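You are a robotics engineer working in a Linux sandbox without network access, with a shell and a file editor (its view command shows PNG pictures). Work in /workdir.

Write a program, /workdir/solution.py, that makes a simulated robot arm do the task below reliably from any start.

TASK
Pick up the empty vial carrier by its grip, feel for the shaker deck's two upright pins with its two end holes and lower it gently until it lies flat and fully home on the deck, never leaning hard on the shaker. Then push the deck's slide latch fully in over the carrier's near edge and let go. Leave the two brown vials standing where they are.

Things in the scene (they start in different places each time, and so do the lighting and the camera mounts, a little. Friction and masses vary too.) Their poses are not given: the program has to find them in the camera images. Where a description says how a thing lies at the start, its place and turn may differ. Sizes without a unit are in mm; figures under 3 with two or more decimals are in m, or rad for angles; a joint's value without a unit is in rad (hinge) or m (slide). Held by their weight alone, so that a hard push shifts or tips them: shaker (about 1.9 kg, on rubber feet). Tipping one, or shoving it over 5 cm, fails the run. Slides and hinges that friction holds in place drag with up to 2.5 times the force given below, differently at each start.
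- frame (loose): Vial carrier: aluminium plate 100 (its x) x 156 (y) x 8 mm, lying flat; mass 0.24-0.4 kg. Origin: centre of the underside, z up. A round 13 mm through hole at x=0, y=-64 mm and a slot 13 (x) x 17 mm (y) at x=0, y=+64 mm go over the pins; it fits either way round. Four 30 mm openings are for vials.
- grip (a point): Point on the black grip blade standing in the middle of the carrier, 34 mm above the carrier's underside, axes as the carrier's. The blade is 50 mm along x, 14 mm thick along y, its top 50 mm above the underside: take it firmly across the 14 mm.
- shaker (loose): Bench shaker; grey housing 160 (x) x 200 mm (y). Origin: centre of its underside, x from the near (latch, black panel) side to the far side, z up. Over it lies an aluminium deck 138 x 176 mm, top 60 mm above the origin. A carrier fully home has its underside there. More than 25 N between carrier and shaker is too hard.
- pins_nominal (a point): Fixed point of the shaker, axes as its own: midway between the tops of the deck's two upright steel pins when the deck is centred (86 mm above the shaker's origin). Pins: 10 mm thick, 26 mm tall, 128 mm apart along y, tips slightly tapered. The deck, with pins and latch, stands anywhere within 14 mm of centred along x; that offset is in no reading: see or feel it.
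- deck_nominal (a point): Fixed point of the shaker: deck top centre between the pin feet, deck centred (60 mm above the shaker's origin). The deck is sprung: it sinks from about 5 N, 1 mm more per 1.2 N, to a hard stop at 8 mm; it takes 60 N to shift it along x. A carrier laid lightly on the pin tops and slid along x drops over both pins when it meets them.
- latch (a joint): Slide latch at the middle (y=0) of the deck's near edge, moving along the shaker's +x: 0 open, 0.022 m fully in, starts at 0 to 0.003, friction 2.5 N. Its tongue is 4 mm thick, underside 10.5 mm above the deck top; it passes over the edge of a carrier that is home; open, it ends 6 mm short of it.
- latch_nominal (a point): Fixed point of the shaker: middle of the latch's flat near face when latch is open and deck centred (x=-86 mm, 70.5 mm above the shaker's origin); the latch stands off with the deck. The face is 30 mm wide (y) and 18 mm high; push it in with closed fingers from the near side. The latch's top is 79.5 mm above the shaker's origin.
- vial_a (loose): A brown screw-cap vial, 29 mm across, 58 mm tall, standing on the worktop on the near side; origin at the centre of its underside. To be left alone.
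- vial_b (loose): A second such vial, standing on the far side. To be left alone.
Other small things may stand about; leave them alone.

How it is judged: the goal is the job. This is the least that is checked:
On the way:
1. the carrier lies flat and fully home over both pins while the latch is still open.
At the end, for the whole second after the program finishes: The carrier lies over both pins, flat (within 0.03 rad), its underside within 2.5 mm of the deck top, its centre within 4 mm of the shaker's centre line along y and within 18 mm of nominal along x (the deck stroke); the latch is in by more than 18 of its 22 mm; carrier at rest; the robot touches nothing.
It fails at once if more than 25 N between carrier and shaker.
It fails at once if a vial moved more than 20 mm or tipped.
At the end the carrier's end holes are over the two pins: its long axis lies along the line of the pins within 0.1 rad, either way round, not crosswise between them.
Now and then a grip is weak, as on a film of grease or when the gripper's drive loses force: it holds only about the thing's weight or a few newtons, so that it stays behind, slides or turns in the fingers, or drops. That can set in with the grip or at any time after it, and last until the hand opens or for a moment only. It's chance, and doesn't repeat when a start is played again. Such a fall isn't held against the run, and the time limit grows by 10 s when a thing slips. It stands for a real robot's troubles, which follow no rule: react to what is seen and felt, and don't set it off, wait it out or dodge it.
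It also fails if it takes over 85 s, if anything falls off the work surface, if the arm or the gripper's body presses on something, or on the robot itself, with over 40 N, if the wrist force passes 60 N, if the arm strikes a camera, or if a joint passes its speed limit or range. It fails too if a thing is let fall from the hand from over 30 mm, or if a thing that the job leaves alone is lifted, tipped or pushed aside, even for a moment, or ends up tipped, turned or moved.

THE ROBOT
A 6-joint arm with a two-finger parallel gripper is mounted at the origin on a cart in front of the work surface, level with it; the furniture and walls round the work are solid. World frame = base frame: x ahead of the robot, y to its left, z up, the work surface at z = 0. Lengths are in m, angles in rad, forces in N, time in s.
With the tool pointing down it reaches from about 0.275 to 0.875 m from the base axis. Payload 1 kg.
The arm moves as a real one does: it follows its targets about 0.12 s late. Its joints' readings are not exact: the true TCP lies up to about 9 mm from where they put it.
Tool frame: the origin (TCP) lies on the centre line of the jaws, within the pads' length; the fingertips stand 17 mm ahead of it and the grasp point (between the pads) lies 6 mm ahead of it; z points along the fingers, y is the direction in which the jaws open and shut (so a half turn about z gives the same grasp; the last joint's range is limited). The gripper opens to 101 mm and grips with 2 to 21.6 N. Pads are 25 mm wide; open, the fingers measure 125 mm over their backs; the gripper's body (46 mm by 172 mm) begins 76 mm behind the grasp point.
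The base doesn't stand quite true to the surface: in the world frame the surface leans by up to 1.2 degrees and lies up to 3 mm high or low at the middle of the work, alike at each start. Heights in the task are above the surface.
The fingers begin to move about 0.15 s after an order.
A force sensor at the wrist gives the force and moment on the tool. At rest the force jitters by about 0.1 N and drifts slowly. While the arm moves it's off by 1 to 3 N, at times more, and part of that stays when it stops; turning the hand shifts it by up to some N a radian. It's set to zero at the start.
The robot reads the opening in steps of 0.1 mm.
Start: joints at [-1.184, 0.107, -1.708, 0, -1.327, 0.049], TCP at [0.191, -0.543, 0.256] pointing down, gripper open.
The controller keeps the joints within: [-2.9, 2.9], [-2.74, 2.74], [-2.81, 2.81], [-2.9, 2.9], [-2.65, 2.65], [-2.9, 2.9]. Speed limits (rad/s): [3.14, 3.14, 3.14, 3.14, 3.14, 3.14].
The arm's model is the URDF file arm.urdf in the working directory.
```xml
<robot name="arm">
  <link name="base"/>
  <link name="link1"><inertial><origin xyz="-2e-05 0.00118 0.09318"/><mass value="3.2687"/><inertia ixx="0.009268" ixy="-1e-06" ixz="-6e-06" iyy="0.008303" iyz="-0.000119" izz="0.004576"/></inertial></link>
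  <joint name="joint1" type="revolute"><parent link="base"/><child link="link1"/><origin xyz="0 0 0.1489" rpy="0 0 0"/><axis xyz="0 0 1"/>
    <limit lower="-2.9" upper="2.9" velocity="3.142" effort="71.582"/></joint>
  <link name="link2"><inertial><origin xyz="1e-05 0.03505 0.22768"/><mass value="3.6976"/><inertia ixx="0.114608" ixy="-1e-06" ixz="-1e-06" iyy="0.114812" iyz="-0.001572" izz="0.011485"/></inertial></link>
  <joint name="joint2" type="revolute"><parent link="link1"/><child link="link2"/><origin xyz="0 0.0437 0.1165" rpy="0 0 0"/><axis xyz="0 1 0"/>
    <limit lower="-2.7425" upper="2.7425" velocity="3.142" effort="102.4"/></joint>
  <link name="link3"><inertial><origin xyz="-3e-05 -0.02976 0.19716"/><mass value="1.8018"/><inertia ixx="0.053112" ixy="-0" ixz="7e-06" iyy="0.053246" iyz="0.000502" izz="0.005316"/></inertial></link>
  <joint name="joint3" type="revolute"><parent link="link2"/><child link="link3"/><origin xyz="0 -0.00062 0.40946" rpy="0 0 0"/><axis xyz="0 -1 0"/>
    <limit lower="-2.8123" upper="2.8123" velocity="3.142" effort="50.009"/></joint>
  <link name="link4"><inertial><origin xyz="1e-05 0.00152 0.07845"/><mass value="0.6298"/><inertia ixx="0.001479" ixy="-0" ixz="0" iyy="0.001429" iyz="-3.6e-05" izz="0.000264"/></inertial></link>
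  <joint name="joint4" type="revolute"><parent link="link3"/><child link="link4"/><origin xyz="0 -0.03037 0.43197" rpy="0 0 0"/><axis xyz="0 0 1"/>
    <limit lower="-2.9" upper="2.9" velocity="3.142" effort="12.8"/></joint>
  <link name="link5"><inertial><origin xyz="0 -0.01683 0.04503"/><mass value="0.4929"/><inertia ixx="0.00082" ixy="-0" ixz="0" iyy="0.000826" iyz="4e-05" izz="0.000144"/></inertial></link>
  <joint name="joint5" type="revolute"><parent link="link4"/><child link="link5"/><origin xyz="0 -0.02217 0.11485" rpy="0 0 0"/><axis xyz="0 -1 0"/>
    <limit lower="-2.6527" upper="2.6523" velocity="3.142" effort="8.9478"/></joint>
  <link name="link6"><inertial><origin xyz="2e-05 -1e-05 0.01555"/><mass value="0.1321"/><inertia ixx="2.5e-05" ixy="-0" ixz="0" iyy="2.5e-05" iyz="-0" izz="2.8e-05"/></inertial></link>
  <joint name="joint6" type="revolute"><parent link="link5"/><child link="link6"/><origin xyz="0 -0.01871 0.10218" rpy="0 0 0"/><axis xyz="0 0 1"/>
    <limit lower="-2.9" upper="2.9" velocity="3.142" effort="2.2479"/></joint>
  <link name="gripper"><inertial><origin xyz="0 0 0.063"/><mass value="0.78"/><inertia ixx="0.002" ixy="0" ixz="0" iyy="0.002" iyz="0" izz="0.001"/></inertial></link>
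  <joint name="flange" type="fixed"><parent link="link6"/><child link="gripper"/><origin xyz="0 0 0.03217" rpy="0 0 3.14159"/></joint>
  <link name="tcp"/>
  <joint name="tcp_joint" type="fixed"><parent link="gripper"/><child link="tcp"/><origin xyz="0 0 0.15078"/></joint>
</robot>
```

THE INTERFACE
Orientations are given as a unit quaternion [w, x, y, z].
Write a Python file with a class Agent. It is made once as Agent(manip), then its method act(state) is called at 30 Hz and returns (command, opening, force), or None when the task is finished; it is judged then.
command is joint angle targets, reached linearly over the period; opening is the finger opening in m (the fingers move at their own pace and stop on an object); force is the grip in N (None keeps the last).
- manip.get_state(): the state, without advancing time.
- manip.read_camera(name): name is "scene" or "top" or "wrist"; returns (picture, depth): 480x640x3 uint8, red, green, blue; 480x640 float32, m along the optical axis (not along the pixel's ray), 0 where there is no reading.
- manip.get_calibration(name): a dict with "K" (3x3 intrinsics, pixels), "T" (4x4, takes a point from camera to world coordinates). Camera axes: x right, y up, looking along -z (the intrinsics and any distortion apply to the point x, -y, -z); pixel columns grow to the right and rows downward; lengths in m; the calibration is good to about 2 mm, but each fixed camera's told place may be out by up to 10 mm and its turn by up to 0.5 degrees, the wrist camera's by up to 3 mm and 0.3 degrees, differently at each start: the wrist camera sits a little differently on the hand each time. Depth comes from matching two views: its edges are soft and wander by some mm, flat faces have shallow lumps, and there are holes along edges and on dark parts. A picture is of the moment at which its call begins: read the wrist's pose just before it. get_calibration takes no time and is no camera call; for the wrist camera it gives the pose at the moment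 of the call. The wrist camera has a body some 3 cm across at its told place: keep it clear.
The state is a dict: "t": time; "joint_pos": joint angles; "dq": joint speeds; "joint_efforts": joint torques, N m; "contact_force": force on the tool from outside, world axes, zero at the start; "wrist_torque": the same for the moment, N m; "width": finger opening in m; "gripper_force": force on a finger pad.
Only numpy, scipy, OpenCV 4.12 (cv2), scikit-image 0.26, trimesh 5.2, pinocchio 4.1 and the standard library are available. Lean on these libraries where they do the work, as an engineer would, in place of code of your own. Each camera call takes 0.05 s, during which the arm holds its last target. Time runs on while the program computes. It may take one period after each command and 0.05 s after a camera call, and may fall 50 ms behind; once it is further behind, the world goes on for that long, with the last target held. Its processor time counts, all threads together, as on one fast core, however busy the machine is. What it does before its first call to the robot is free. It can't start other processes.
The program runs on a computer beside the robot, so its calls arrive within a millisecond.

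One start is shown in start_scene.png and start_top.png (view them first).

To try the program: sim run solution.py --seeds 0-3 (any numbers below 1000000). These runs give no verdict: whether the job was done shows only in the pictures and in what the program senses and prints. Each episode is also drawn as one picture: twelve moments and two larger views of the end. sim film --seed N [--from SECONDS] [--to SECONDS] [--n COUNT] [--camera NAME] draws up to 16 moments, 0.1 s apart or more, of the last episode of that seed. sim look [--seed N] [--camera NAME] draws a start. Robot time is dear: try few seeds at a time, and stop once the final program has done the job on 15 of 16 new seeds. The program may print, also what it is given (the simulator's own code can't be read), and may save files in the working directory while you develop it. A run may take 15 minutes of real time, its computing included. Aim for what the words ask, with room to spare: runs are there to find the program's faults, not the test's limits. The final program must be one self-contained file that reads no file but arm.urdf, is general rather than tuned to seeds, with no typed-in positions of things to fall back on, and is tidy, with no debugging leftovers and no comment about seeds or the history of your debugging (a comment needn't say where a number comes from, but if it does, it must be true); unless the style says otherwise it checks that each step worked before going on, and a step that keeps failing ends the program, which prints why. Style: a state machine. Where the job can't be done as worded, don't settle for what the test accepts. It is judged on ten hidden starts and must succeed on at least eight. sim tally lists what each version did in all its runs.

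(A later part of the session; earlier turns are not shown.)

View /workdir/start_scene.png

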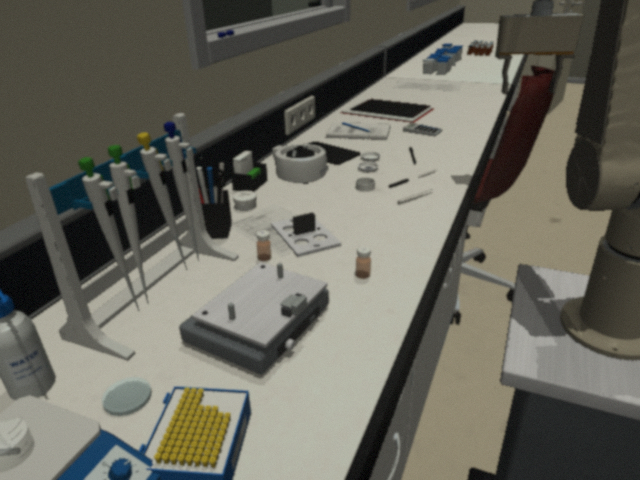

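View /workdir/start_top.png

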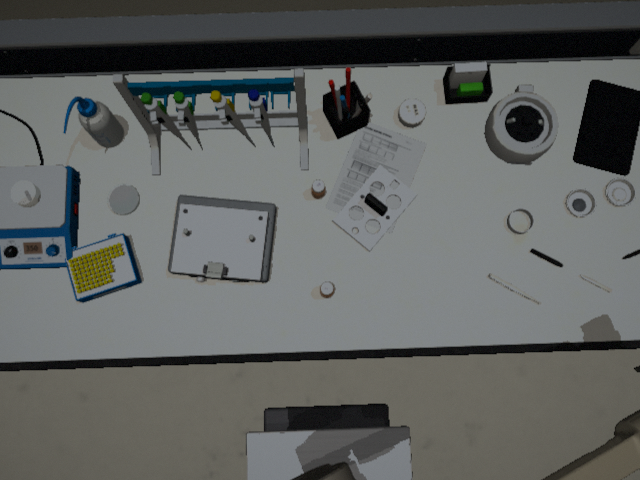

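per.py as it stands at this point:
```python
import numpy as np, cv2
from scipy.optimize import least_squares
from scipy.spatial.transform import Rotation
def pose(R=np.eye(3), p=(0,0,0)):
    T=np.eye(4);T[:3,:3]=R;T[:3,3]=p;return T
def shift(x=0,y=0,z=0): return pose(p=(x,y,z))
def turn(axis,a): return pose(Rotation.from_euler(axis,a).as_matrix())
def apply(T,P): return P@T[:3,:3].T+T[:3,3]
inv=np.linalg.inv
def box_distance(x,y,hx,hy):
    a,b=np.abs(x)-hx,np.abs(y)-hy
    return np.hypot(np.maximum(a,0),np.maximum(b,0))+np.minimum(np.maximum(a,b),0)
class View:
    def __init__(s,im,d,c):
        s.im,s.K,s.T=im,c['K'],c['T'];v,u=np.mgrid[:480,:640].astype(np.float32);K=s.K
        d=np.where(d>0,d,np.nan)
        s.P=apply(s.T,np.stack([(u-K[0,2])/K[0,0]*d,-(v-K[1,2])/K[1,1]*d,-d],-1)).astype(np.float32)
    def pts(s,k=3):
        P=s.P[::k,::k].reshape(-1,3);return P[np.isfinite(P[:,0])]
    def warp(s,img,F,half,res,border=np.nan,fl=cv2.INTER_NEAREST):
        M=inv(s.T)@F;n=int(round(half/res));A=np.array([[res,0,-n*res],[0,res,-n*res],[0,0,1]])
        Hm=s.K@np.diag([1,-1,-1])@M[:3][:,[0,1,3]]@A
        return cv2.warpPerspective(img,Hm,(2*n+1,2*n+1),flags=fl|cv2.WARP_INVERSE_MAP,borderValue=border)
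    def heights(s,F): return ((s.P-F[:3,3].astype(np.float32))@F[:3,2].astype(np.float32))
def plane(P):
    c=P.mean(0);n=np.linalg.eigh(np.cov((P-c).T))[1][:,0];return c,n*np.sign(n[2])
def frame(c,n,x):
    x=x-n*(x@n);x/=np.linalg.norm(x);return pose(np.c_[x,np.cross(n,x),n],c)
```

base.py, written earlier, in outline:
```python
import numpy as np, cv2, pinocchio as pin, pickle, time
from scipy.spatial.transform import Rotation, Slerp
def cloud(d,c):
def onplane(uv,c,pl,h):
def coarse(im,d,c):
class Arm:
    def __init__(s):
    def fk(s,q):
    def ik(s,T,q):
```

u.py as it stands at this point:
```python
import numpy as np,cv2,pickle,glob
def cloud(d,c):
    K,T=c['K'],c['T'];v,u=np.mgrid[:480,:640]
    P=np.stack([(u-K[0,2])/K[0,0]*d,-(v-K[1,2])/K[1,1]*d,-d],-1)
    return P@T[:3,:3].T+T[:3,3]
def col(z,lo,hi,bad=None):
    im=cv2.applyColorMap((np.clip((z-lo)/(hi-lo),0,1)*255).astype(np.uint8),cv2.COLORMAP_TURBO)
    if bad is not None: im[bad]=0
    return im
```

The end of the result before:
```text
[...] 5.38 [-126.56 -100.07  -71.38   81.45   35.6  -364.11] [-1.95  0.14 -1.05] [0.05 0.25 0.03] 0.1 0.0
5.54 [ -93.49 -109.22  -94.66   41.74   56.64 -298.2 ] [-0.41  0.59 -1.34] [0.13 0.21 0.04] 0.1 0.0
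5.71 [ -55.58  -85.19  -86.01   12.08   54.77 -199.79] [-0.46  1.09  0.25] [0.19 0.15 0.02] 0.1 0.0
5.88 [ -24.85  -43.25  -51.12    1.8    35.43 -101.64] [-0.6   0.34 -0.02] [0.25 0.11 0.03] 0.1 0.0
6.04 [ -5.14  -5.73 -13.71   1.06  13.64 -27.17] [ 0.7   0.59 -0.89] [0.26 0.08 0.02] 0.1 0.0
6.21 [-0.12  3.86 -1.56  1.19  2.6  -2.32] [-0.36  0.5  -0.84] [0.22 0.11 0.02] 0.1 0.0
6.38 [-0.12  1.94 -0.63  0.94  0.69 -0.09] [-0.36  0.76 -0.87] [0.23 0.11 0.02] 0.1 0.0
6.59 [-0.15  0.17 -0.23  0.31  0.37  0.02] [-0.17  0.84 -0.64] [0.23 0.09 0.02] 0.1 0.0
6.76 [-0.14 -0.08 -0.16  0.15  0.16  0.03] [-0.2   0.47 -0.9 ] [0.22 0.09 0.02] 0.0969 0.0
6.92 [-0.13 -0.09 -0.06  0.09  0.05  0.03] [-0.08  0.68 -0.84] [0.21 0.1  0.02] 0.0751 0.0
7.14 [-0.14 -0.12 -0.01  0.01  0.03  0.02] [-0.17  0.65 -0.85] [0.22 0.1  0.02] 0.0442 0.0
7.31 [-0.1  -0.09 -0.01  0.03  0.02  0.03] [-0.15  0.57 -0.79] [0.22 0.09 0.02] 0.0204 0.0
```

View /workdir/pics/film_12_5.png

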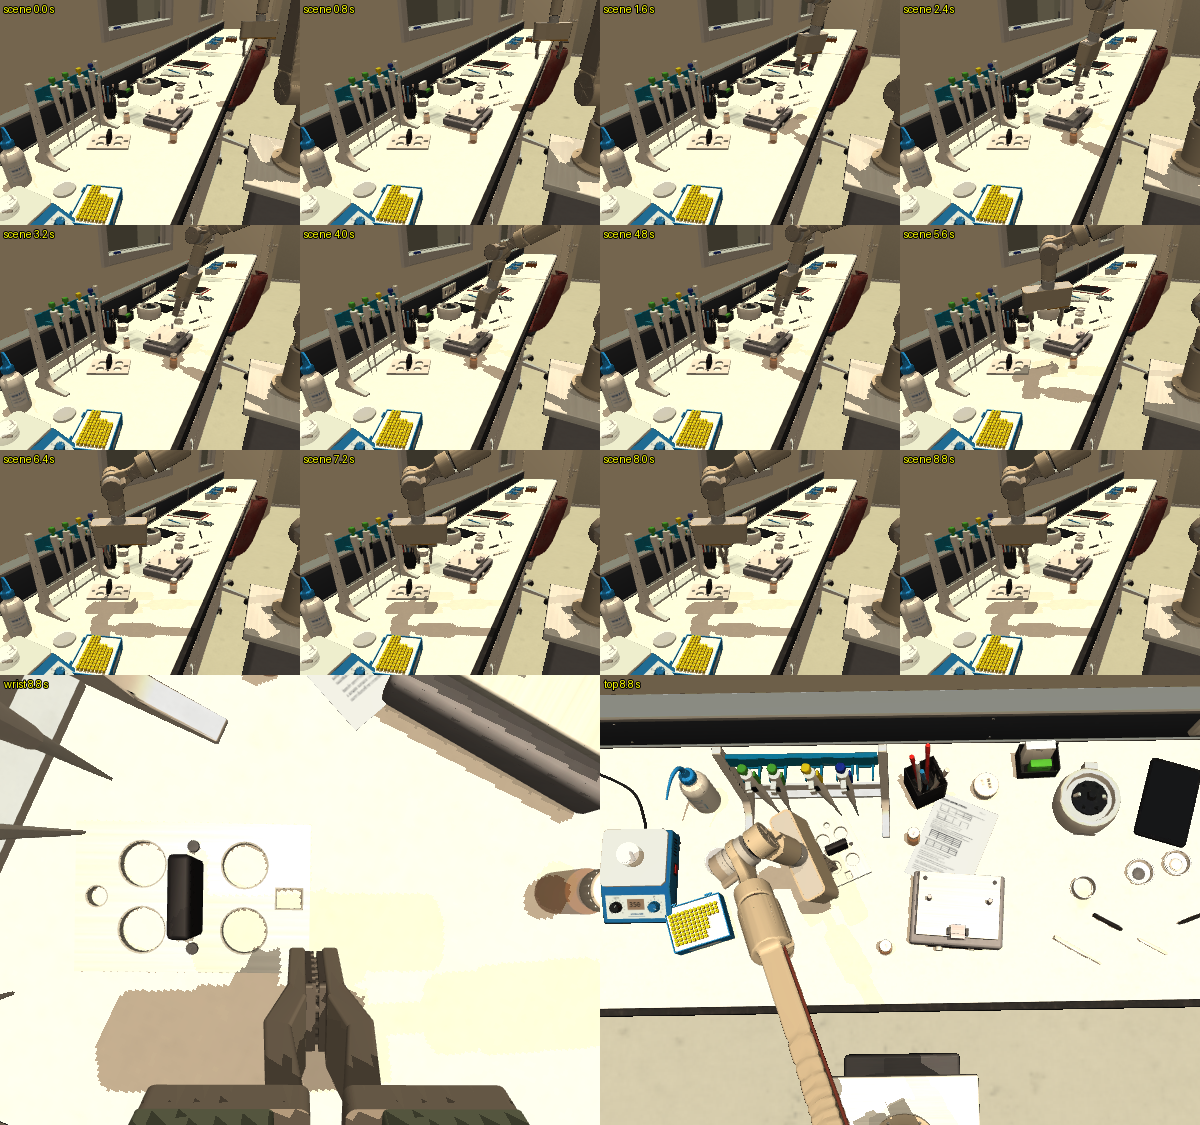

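```bash
cd /workdir; python3 -c "
from per import *
from base import *
import pickle,glob
from u import col
np.set_printoptions(precision=3,suppress=True,linewidth=200)
f=sorted(glob.glob('d/l*.pkl'))[3];o=pickle.load(open(f,'rb'))
V=View(*o['c2'][:3]);P=V.P[:200,:120].reshape(-1,3);P=P[P[:,2]>.03]
for z in np.arange(.03,.2,.015):
    q=P[(P[:,2]>z)&(P[:,2]<z+.015)]
    if len(q)>5:print(round(z,3),len(q),q[np.argsort(q[:,0])[len(q)//10]])
ims=[]
for f in sorted(glob.glob('d/g*.pkl'))[3:6:2]:
  o=pickle.load(open(f,'rb'));r=[]
  for c in('top','scene'):
    P=View(*o[c]).pts(1);P=P[(P[:,0]>.4)&(P[:,0]<.9)&(P[:,1]>-.3)&(P[:,1]<.4)&(P[:,2]<.4)&(P[:,2]>-.02)]
    im=np.zeros((500,700),np.float32);np.maximum.at(im,(((.9-P[:,0])*1e3).astype(int),((.4-P[:,1])*1e3).astype(int)),P[:,2]);im=col(cv2.dilate(im,np.ones((3,3))),0,.3);im[::100]=255;r.append(im)
    Q=P[(P[:,1]>.05)&(P[:,1]<.33)];im=np.zeros((500,500,3),np.uint8);im[(450-Q[:,2]*1e3).astype(int),((Q[:,0]-.4)*1e3).astype(int)]=255;im[50::100]=(0,0,255);im[:,::100]=(0,0,255);r.append(im)
  ims+=[np.hstack(r[:2]),np.hstack(r[2:])]
cv2.imwrite('m.png',np.vstack(ims[1:]))
"
```

View /workdir/m.png

```text
0.03 414 [0.73  0.124 0.041]
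0.045 287 [0.727 0.087 0.055]
0.06 382 [0.726 0.087 0.064]
0.075 401 [0.725 0.087 0.082]
0.09 432 [0.722 0.088 0.102]
0.105 312 [0.721 0.088 0.118]
0.12 606 [0.721 0.085 0.129]
0.135 86 [0.719 0.09  0.138]
```

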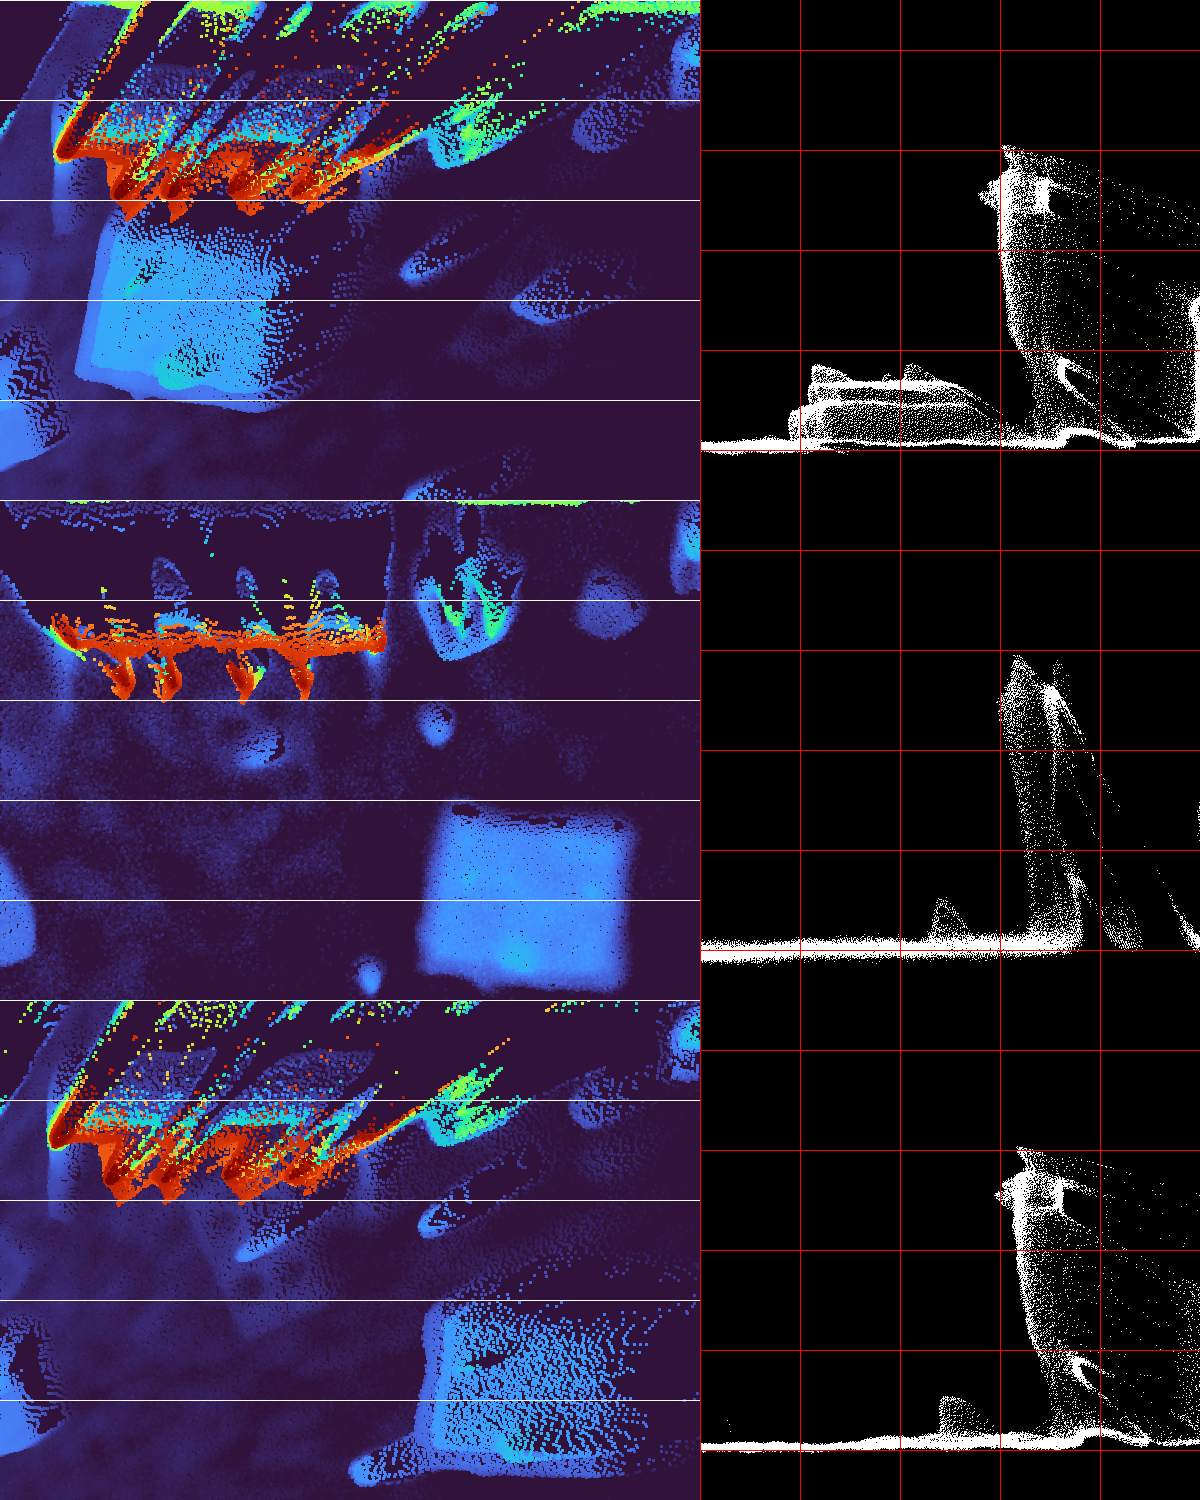

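```bash
cd /workdir; cat > p1.py <<'E'
"""Seat the vial carrier on the shaker's pins and close the slide latch.

The top camera gives rough places and a map of obstacles. The wrist camera's depth gives the exact poses of the deck
and of the carrier, also in the hand. The wrist force guards every contact. `Agent` is the state machine.
Lengths are in m, angles in rad, forces in N. Poses are 4x4 matrices in the world frame unless said otherwise.
"""
from collections import deque, namedtuple
from itertools import product

import cv2
import numpy as np
import pinocchio as pin
from numpy.linalg import inv, norm
from scipy.ndimage import gaussian_filter1d
from scipy.optimize import least_squares
from scipy.spatial.transform import Rotation

DT = 1 / 30

# The carrier's frame is at the centre of its plate's top face; the deck's is at the centre of its top.
PLATE_THICKNESS = 0.008
BLADE_TOP = 0.042
GRIP_HEIGHT = 0.026
BLADE_THICKNESS, BLADE_LENGTH = 0.014, 0.050
DECK_HEIGHT = 0.060
HOUSING_SIZE = (0.160, 0.200)
PIN_HEIGHT, PIN_Y = 0.026, 0.064
LATCH_FACE_X, LATCH_FACE_Z, LATCH_TOP, LATCH_STROKE = -0.086, 0.0105, 0.0195, 0.022

# The hand, in the tool frame.
GRASP_POINT = 0.006
FINGERTIP_EDGE = np.array([0.011, 0.0, 0.017])
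WIDE_OPEN, GRASP_OPEN, GRIP_FORCE = 0.100, 0.045, 21.6
LEAN = 0.28  # leaning the hand back by this makes the wrist camera look straight down
# Boxes are (centre, half sizes).
HAND_BOXES = [((0, 0, -0.025), (0.013, 0.045, 0.042)),  # fingers
              ((0, 0, -0.110), (0.023, 0.086, 0.040)),  # body
              ((0.050, 0, -0.132), (0.045, 0.022, 0.020)),  # camera and bracket
              ((0, 0, -0.220), (0.050, 0.050, 0.070))]  # wrist
PLATE_BOX = [((0, 0, -0.004), (0.050, 0.078, 0.004))]
UNDER_PLATE_BOX = [((0, 0, -0.100), (0.050, 0.078, 0.100))]
CARRIER_BOX = [((0, 0, 0.018), (0.050, 0.078, 0.026))]
SHAKER_BOX = [((0, 0, -0.015), (0.100, 0.100, 0.045))]


# ---------------------------------------------------------------- geometry

def pose(rotation, position):
    T = np.eye(4)
    T[:3, :3], T[:3, 3] = rotation, position
    return T


def shift(x=0.0, y=0.0, z=0.0):
    return pose(np.eye(3), (x, y, z))


def turn(axis, angle):
    return pose(Rotation.from_euler(axis, angle).as_matrix(), 0)


def apply(T, points):
    return points @ T[:3, :3].T + T[:3, 3]


def frame(origin, normal, x_hint):
    """The frame at `origin` with z along `normal` and x as near to `x_hint` as can be."""
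    x = x_hint - normal * (normal @ x_hint)
    x = x / norm(x)
    return pose(np.column_stack([x, np.cross(normal, x), normal]), origin)


def heading(T):
    return np.arctan2(T[1, 0], T[0, 0])


def tilt(T):
    return np.arccos(np.clip(T[2, 2], -1, 1))


def facing(T, other):
    """Of T and T turned half round its z, the one whose x axis agrees with `other`'s."""
    return T if T[:3, 0] @ other[:3, 0] >= 0 else T @ turn("z", np.pi)


def hand_at(T, lean=LEAN):
    """The tool pose pointing down at frame T: jaws along its y, camera on its +x side, leaning to its -x side."""
    return T @ turn("x", np.pi) @ turn("y", lean)


def sample_path(poses, step):
    """Poses along straight legs through `poses`, at most `step` apart (a radian counts as 0.15 m)."""
    path = [poses[0]]
    for a, b in zip(poses, poses[1:]):
        spin = pin.log3(a[:3, :3].T @ b[:3, :3])
        line = b[:3, 3] - a[:3, 3]
        count = max(1, int(np.ceil(max(norm(line), 0.15 * norm(spin)) / step)))
        path += [pose(a[:3, :3] @ pin.exp3(spin * u), a[:3, 3] + line * u) for u in np.arange(1, count + 1) / count]
    return path


def box_distance(offsets, half):
    """Signed distance from a centred box of any dimension."""
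    excess = np.abs(offsets) - half
    return norm(np.maximum(excess, 0), axis=-1) + np.minimum(excess.max(axis=-1), 0)


def distance_to(boxes, T, points):
    """Each point's distance from the nearest of `boxes`, which stand in frame T."""
    local = (points - T[:3, 3]) @ T[:3, :3]
    return np.min([box_distance(local - centre, half) for centre, half in boxes], axis=0)


def clearance(boxes, path, points):
    """The least distance between `points` and `boxes` as these move through the poses of `path`."""
    return min(distance_to(boxes, T, points).min(initial=1.0) for T in path)


def fit_plane(points, origin, normal, bands):
    """Refit a plane to the points that lie within ever narrower bands about it."""
    for band in bands:
        near = points[np.abs((points - origin) @ normal) < band]
        if len(near) < 30:
            break
        origin = near.mean(axis=0)
        normal = np.linalg.eigh(np.cov(near.T))[1][:, 0]
        normal = normal * np.sign(normal[2])
    return origin, normal


def main_planes(points, count):
    """Up to `count` roughly upward planes that hold the most points, by RANSAC."""
    rng = np.random.default_rng(0)
    for _ in range(count):
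        if len(points) < 100:
            return
        a, b, c = points[rng.integers(len(points), size=(3, 300))]
        normals = np.cross(b - a, c - a)
        normals /= norm(normals, axis=1, keepdims=True) + 1e-12
        probe = points[rng.integers(len(points), size=1000)]
        votes = (np.abs(probe @ normals.T - (a * normals).sum(axis=1)) < 0.001).sum(axis=0)
        best = np.argmax(votes * (np.abs(normals[:, 2]) > 0.5))
        origin, normal = fit_plane(points, a[best], normals[best], (0.0015, 0.001, 0.001))
        yield origin, normal
        points = points[np.abs((points - origin) @ normal) > 0.002]


def thin_out(points, cell=0.008, least=3):
    """One mean point for each cubic cell that holds at least `least` points."""
    keys = np.floor(points / cell).astype(np.int64) @ [1 << 40, 1 << 20, 1]
    _, index, counts = np.unique(keys, return_inverse=True, return_counts=True)
    means = np.column_stack([np.bincount(index, points[:, k]) for k in range(3)]) / counts[:, None]
    return means[counts >= least]


# ---------------------------------------------------------------- vision

def deck_outline(xy):
    """Signed distance from the deck's edge, negative on the metal."""
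    return box_distance(xy, (0.069, 0.088))


def carrier_outline(xy):
    """Signed distance from the plate's edges, negative on the metal. The slot is taken for a round hole."""
    folded = np.abs(xy)
    opening = 0.015 - norm(folded - (0.022, 0.034), axis=-1)
    end_hole = 0.0065 - norm(folded - (0.0, PIN_Y), axis=-1)
    return np.maximum.reduce([box_distance(xy, (0.050, 0.078)), opening, end_hole])


def disc(radius):
    return cv2.getStructuringElement(cv2.MORPH_ELLIPSE, (2 * radius + 1, 2 * radius + 1))


def plane_grid(half, cell):
    """The (x, y) of each cell of a square raster centred on a frame."""
    n = round(half / cell)
    ticks = np.arange(-n, n + 1) * cell
    return np.stack(np.meshgrid(ticks, ticks), axis=-1)


class View:
    """One picture with its depth as world points (NaN where there is no reading)."""

    def __init__(self, picture, depth, calibration):
        self.picture, self.depth, self.T = picture, depth, calibration["T"]
        self.K = calibration["K"] @ np.diag([1.0, -1.0, -1.0])
        rows, columns = np.indices(depth.shape)
        self.rays = np.dstack([columns, rows, np.ones_like(rows)]) @ (self.T[:3, :3] @ inv(self.K)).T
        self.cloud = self.T[:3, 3] + self.rays * np.where(depth > 0, depth, np.nan)[..., None]

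    def points(self, stride=3):
        points = self.cloud[::stride, ::stride].reshape(-1, 3)
        return points[np.isfinite(points[:, 0])]

    def heights(self, T):
        """Each pixel's height over the xy plane of T."""
        return (self.cloud @ T[:3, 2] - T[:3, 3] @ T[:3, 2]).astype(np.float32)

    def relief(self, T, half, cell):
        """For each cell of `plane_grid` in T, the height of what the camera sees in that cell's direction."""
        n = round(half / cell)
        to_plane = np.array([[cell, 0, -n * cell], [0, cell, -n * cell], [0, 0, 1]])
        homography = self.K @ (inv(self.T) @ T)[:3, [0, 1, 3]] @ to_plane
        return cv2.warpPerspective(self.heights(T), homography, (2 * n + 1, 2 * n + 1),
                                   flags=cv2.INTER_NEAREST | cv2.WARP_INVERSE_MAP, borderValue=np.nan)


Fit = namedtuple("Fit", "pose quality")
FACE_BAND = 0.0015  # a reading this near a face's plane belongs to the face
GOOD_FIT = 0.6


def refine_plate(view, outline, T):
    """Fit a flat plate to the depth, from a pose good to some mm: its plane first, then its free edges.

    The quality, 0 to 1, tells how well the outline explains both the edges and the face that were seen.
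    """
    points, grid = view.points(), plane_grid(0.12, 0.0005)
    for bands, gate in (((0.004, 0.002, 0.001), 0.006), ((0.001, 0.001), 0.003)):
        on_metal = outline(apply(inv(T), points)[:, :2]) < -0.003
        origin, normal = fit_plane(points[on_metal], T[:3, 3], T[:3, 2], bands)
        T = frame(T[:3, 3] - normal * ((T[:3, 3] - origin) @ normal), normal, T[:3, 0])

        relief = view.relief(T, 0.12, 0.0005)
        face = cv2.morphologyEx(np.uint8(np.abs(relief) < FACE_BAND), cv2.MORPH_CLOSE, disc(2))
        face = cv2.morphologyEx(face, cv2.MORPH_OPEN, disc(3))
        by_drop = cv2.dilate(np.uint8(relief < -2 * FACE_BAND), disc(7)) > 0
        hidden = cv2.dilate(np.uint8(relief > 2 * FACE_BAND), disc(9)) > 0
        edge = grid[(face > cv2.erode(face, disc(1))) & by_drop & ~hidden]
        edge = edge[np.abs(outline(edge)) < gate]
        if len(edge) < 200:
            return Fit(T, 0.0)

        def misfit(p, edge=edge):
            x, y, angle, blur = p
            c, s = np.cos(angle), np.sin(angle)
            return outline((edge - (x, y)) @ [[c, -s], [s, c]]) - blur

        result = least_squares(misfit, np.zeros(4), loss="soft_l1", f_scale=0.0005,
                               x_scale=(0.001, 0.001, 0.01, 0.001), max_nfev=15)
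        T = T @ shift(*result.x[:2]) @ turn("z", result.x[2])

    relief = view.relief(T, 0.12, 0.002)
    distance = outline(plane_grid(0.12, 0.002))
    face, drop = np.abs(relief) < FACE_BAND, relief < -FACE_BAND
    metal, air = distance < -0.002, (distance > 0.002) & (distance < 0.012)
    filled = (face & metal).sum() / max(1, ((face | drop) & metal).sum())
    free = (drop & air).sum() / max(1, ((face | drop) & air).sum())
    return Fit(T, np.mean(np.abs(result.fun) < 0.0012) * (filled * free) ** 3)


def find_plate(view, outline, near, reach):
    """Search for a plate at any turn and slope with its centre within about `reach` of `near`; None if not seen."""
    cell, half = 0.003, 0.12
    patch = plane_grid(half, cell)
    angles = np.arange(0, np.pi, 0.06)
    distances = [outline(patch @ turn("z", angle)[:2, :2]) for angle in angles]
    templates = [np.float32(np.where(d < 0, 1.0, -2.0 * (d < 0.015))) for d in distances]
    points = view.points()
    fits = []
    for origin, normal in main_planes(points[norm(points - near, axis=1) < reach + 0.06], 4):
        T = frame(near - normal * ((near - origin) @ normal), normal, np.array([1.0, 0, 0]))
        relief = view.relief(T, half + reach, cell)
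        evidence = np.float32(np.abs(relief) < FACE_BAND) - np.float32(relief < -FACE_BAND)
        scores = np.array([cv2.matchTemplate(evidence, template, cv2.TM_CCORR) for template in templates])
        k, row, column = np.unravel_index(scores.argmax(), scores.shape)
        x, y = (np.array([column, row]) - (scores.shape[1] - 1) / 2) * cell
        fits.append(refine_plate(view, outline, T @ shift(x, y) @ turn("z", angles[k])))
        if fits[-1].quality > 0.8:
            break
    best = max(fits, key=lambda fit: fit.quality, default=None)
    return best.pose if best and best.quality > GOOD_FIT else None


def track_plate(view, outline, guess, reach=0.03):
    """The pose of a plate expected at `guess`, searched for if it is not there; None if not seen."""
    fit = refine_plate(view, outline, guess)
    found = fit.pose if fit.quality > GOOD_FIT else find_plate(view, outline, guess[:3, 3], reach)
    return None if found is None else facing(found, guess)


def stands_out(view, T, centre, half):
    """Whether the camera sees a surface inside a box given in frame T."""
    return (distance_to([(centre, half)], T, view.points(2)) < 0).sum() > 10


def latch_travel(view, deck):
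    """How far the latch is in, from the near edge of its top; None if that is not seen."""
    x, y, z = apply(inv(deck), view.points(1)).T
    top = (np.abs(z - LATCH_TOP) < 0.002) & (np.abs(y) < 0.010) & (np.abs(x - LATCH_FACE_X - 0.015) < 0.025)
    return np.percentile(x[top], 2) - LATCH_FACE_X if top.sum() > 100 else None


def footprint(points):
    """The smallest rectangle round (x, y) points: centre, short side, long side, heading of the short side."""
    centre, (a, b), degrees = cv2.minAreaRect(np.float32(points))
    angle = np.radians(degrees) + (np.pi / 2 if a > b else 0)
    return centre, min(a, b), max(a, b), (angle + np.pi / 2) % np.pi - np.pi / 2


Survey = namedtuple("Survey", "bench deck carrier obstacles")


def survey(view):
    """Rough poses of the bench top, deck and carrier, and points on all else, from the top camera; or None."""
    x, y, z = np.moveaxis(view.cloud, -1, 0)
    in_reach = (x > 0.28) & (x < 0.88) & (np.abs(y) < 0.5)
    level = view.cloud[in_reach & (np.abs(z) < 0.04)][::5]
    origin, normal = fit_plane(level, np.median(level, axis=0), np.array([0, 0, 1.0]), (0.02, 0.01, 0.006, 0.005))
    bench = frame(origin, normal, np.array([1.0, 0, 0]))
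    local, heights = apply(inv(bench), view.cloud), view.heights(bench)

    shakers = []
    raised = cv2.morphologyEx(np.uint8(in_reach & (heights > 0.033) & (heights < 0.1)), cv2.MORPH_CLOSE, disc(2))
    count, labels = cv2.connectedComponents(cv2.morphologyEx(raised, cv2.MORPH_OPEN, disc(16)))
    for label in range(1, count):
        centre, short, long, angle = footprint(local[(labels == label) & in_reach][:, :2])
        error = abs(short - HOUSING_SIZE[0]) + abs(long - HOUSING_SIZE[1])
        shakers.append((error, bench @ shift(*centre, DECK_HEIGHT) @ turn("z", angle)))

    blades = []
    brightness = view.picture.max(axis=2)
    dark = np.uint8(brightness < 0.45 * np.median(brightness[in_reach & (np.abs(heights) < 0.005)]))
    count, labels, stats, _ = cv2.connectedComponentsWithStats(cv2.morphologyEx(dark, cv2.MORPH_OPEN, disc(2)))
    eye = apply(inv(bench), view.T[:3, 3])
    for label in np.flatnonzero((stats[:, cv2.CC_STAT_AREA] > 80) & (stats[:, cv2.CC_STAT_AREA] < 900)):
        blob = labels == label
        around = (cv2.dilate(np.uint8(blob), disc(22)) > 0) & in_reach
        on_top = (cv2.dilate(np.uint8(blob), disc(2)) > 0) & in_reach
        if on_top.sum() < 10:
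            continue
        rays = view.rays[blob] @ bench[:3, :3]
        spots = eye + rays * ((PLATE_THICKNESS + GRIP_HEIGHT - eye[2]) / rays[:, 2:])
        centre, short, long, angle = footprint(spots[:, :2])
        error = (abs(short - BLADE_THICKNESS - 0.005) + abs(long - BLADE_LENGTH - 0.003)
                 + abs(np.percentile(heights[on_top], 90) - BLADE_TOP)
                 + abs(np.median(heights[around]) - PLATE_THICKNESS))
        blades.append((error, bench @ shift(*centre, PLATE_THICKNESS) @ turn("z", angle + np.pi / 2)))

    found = [min(options, key=lambda option: option[0], default=(1.0, None)) for options in (shakers, blades)]
    if max(error for error, _ in found) > 0.06:
        return None
    deck, carrier = (T for _, T in found)
    obstacles = thin_out(view.cloud[in_reach & (heights > 0.02) & (heights < 0.5)])
    return Survey(bench, deck, carrier, obstacles[distance_to(CARRIER_BOX, carrier, obstacles) > 0.005])
E
cat > t1.py <<'E'
from p1 import *
import pickle,glob,time
np.set_printoptions(precision=2,suppress=True,linewidth=200)
def draw(V,T,kind):
    out=[]
    for sy in(-1,1):
        a=np.linspace(0,6.28,24);r,h=(.0045,.026) if kind=='d' else (.0065,0)
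        P=apply(inv(V.T)@T,np.c_[r*np.cos(a),sy*.064+r*np.sin(a),a*0+h])@V.K.T;uv=P[:,:2]/P[:,2:];c=uv.mean(0).round().astype(int)
        im=cv2.getRectSubPix(V.picture[...,::-1].copy(),(51,51),(float(c[0]),float(c[1])));im=cv2.resize(cv2.normalize(im,None,0,255,cv2.NORM_MINMAX),None,fx=5,fy=5,interpolation=cv2.INTER_CUBIC)
        for p in (uv-c+25.5)*5-.5: cv2.circle(im,tuple(p.round().astype(int)),1,(0,0,255),-1)
        out.append(im)
    return np.hstack(out)
if __name__=='__main__':
  for f in sorted(glob.glob('d/g*.pkl')):
    o=pickle.load(open(f,'rb'));t=time.time();s=survey(View(*o['top']));print(s.deck[:3,3],heading(s.deck),s.carrier[:3,3],len(s.obstacles),time.time()-t)
  rows=[]
  for f in sorted(glob.glob('d/l*.pkl')):
    o=pickle.load(open(f,'rb'));s=survey(View(*o['top']));r=[]
    for k in('s0','s1','c0','c2'):
        t=time.time();V=View(*o[k][:3]);ol,g=(deck_outline,s.deck) if k[0]=='s' else (carrier_outline,s.carrier)
        T=facing(find_plate(V,ol,g[:3,3],.04),g);t=time.time()-t;t2=time.time();F=refine_plate(V,ol,T);t2=time.time()-t2
        print(k,T[:3,3]*1e3,(T[:3,3]-g[:3,3])*1e3,np.array([heading(T)*57.3,*T[:2,2]*57.3,F.quality,t,t2]),latch_travel(V,T) if k[0]=='s' else '')
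        if k!='c2':r.append(draw(V,T,'d' if k[0]=='s' else 'c'))
    rows.append(np.hstack(r))
  cv2.imwrite('m.png',np.vstack(rows))
E
OMP_NUM_THREADS=1 python3 t1.py
```

View /workdir/m.png

```text
[ 0.53 -0.21  0.06] 0.06702272018152548 [0.47 0.12 0.01] 3779 0.1779317855834961
[ 0.54 -0.08  0.06] 0.12384965483359446 [0.58 0.24 0.02] 3432 0.1855757236480713
[0.57 0.16 0.06] -0.13910768879771335 [ 0.65 -0.11  0.01] 3493 0.1572258472442627
[0.6  0.21 0.06] -0.2299692474474054 [ 0.6  -0.14  0.  ] 3583 0.1370561122894287
[0.52 0.13 0.05] -0.16006606898952036 [ 0.53 -0.19 -0.01] 3590 0.14208388328552246
[ 0.5  -0.12  0.05] -0.05714159124219808 [0.64 0.14 0.01] 3584 0.1380023956298828
[0.54 0.08 0.06] -0.04347139370721447 [ 0.49 -0.19  0.01] 3672 0.156968355178833
[ 0.53 -0.18  0.06] -0.0504451833739802 [0.58 0.1  0.01] 3615 0.1593303680419922
s0 [ 517.47 -207.61   62.79] [-11.69   2.29   3.98] [ 1.33 -1.01 -0.73  0.9   0.1   0.03] 0.012024641828498703
s1 [ 517.34 -207.92   62.59] [-11.81   1.98   3.78] [ 1.59 -1.06 -0.72  0.96  0.09  0.03] 0.011526405171037368
c0 [472.39 131.46  14.77] [6.   8.12 5.15] [121.88  -1.23  -1.19   0.82   0.24   0.04] 
c2 [472.22 131.49  14.83] [5.84 8.15 5.21] [122.11  -1.29  -1.26   0.78   0.28   0.04] 
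s0 [535.53  84.14  69.31] [-8.22  1.6   5.42] [-3.43 -1.19 -1.08  0.91  0.1   0.03] 0.010618308580168392
s1 [535.55  84.12  68.93] [-8.2   1.58  5.04] [-3.31 -1.12 -1.06  0.95  0.1   0.03] 0.01053160724232069
c0 [ 496.91 -192.34   10.9 ] [ 3.46 -6.29  2.76] [82.63 -0.95 -0.53  0.72  0.3   0.04] 
c2 [ 496.73 -192.15   10.9 ] [ 3.29 -6.1   2.77] [82.7  -0.98 -0.46  0.72  0.3   0.04] 
s0 [528.15 122.24  66.77] [ 5.93 -2.92 14.61] [-10.04  -1.12  -1.11   0.89   0.1    0.03] 0.012808372270113985
s1 [527.95 122.43  66.06] [ 5.74 -2.73 13.91] [-9.81 -1.12 -1.1   0.94  0.1   0.03] 0.013454787466400386
c0 [ 548.48 -202.26    9.43] [13.87 -8.53 14.64] [149.74  -1.05  -0.74   0.76   0.3    0.04] 
c2 [ 548.56 -202.37    9.44] [13.94 -8.65 14.65] [149.66  -1.15  -0.72   0.76   0.31   0.04] 
s0 [ 509.87 -131.5    61.28] [11.88 -7.38  7.05] [-5.79 -1.18 -0.72  0.88  0.1   0.03] 0.013156169488782773
s1 [ 510.03 -131.7    61.33] [12.04 -7.58  7.1 ] [-5.64 -1.2  -0.72  0.91  0.1   0.04] 0.012630268650091564
c0 [653.13 134.41  14.59] [ 8.67 -2.72  5.84] [112.95  -1.19  -1.1    0.8    0.25   0.04] 
c2 [653.23 134.4   14.56] [ 8.78 -2.72  5.81] [112.93  -1.23  -1.01   0.77   0.28   0.04]
```

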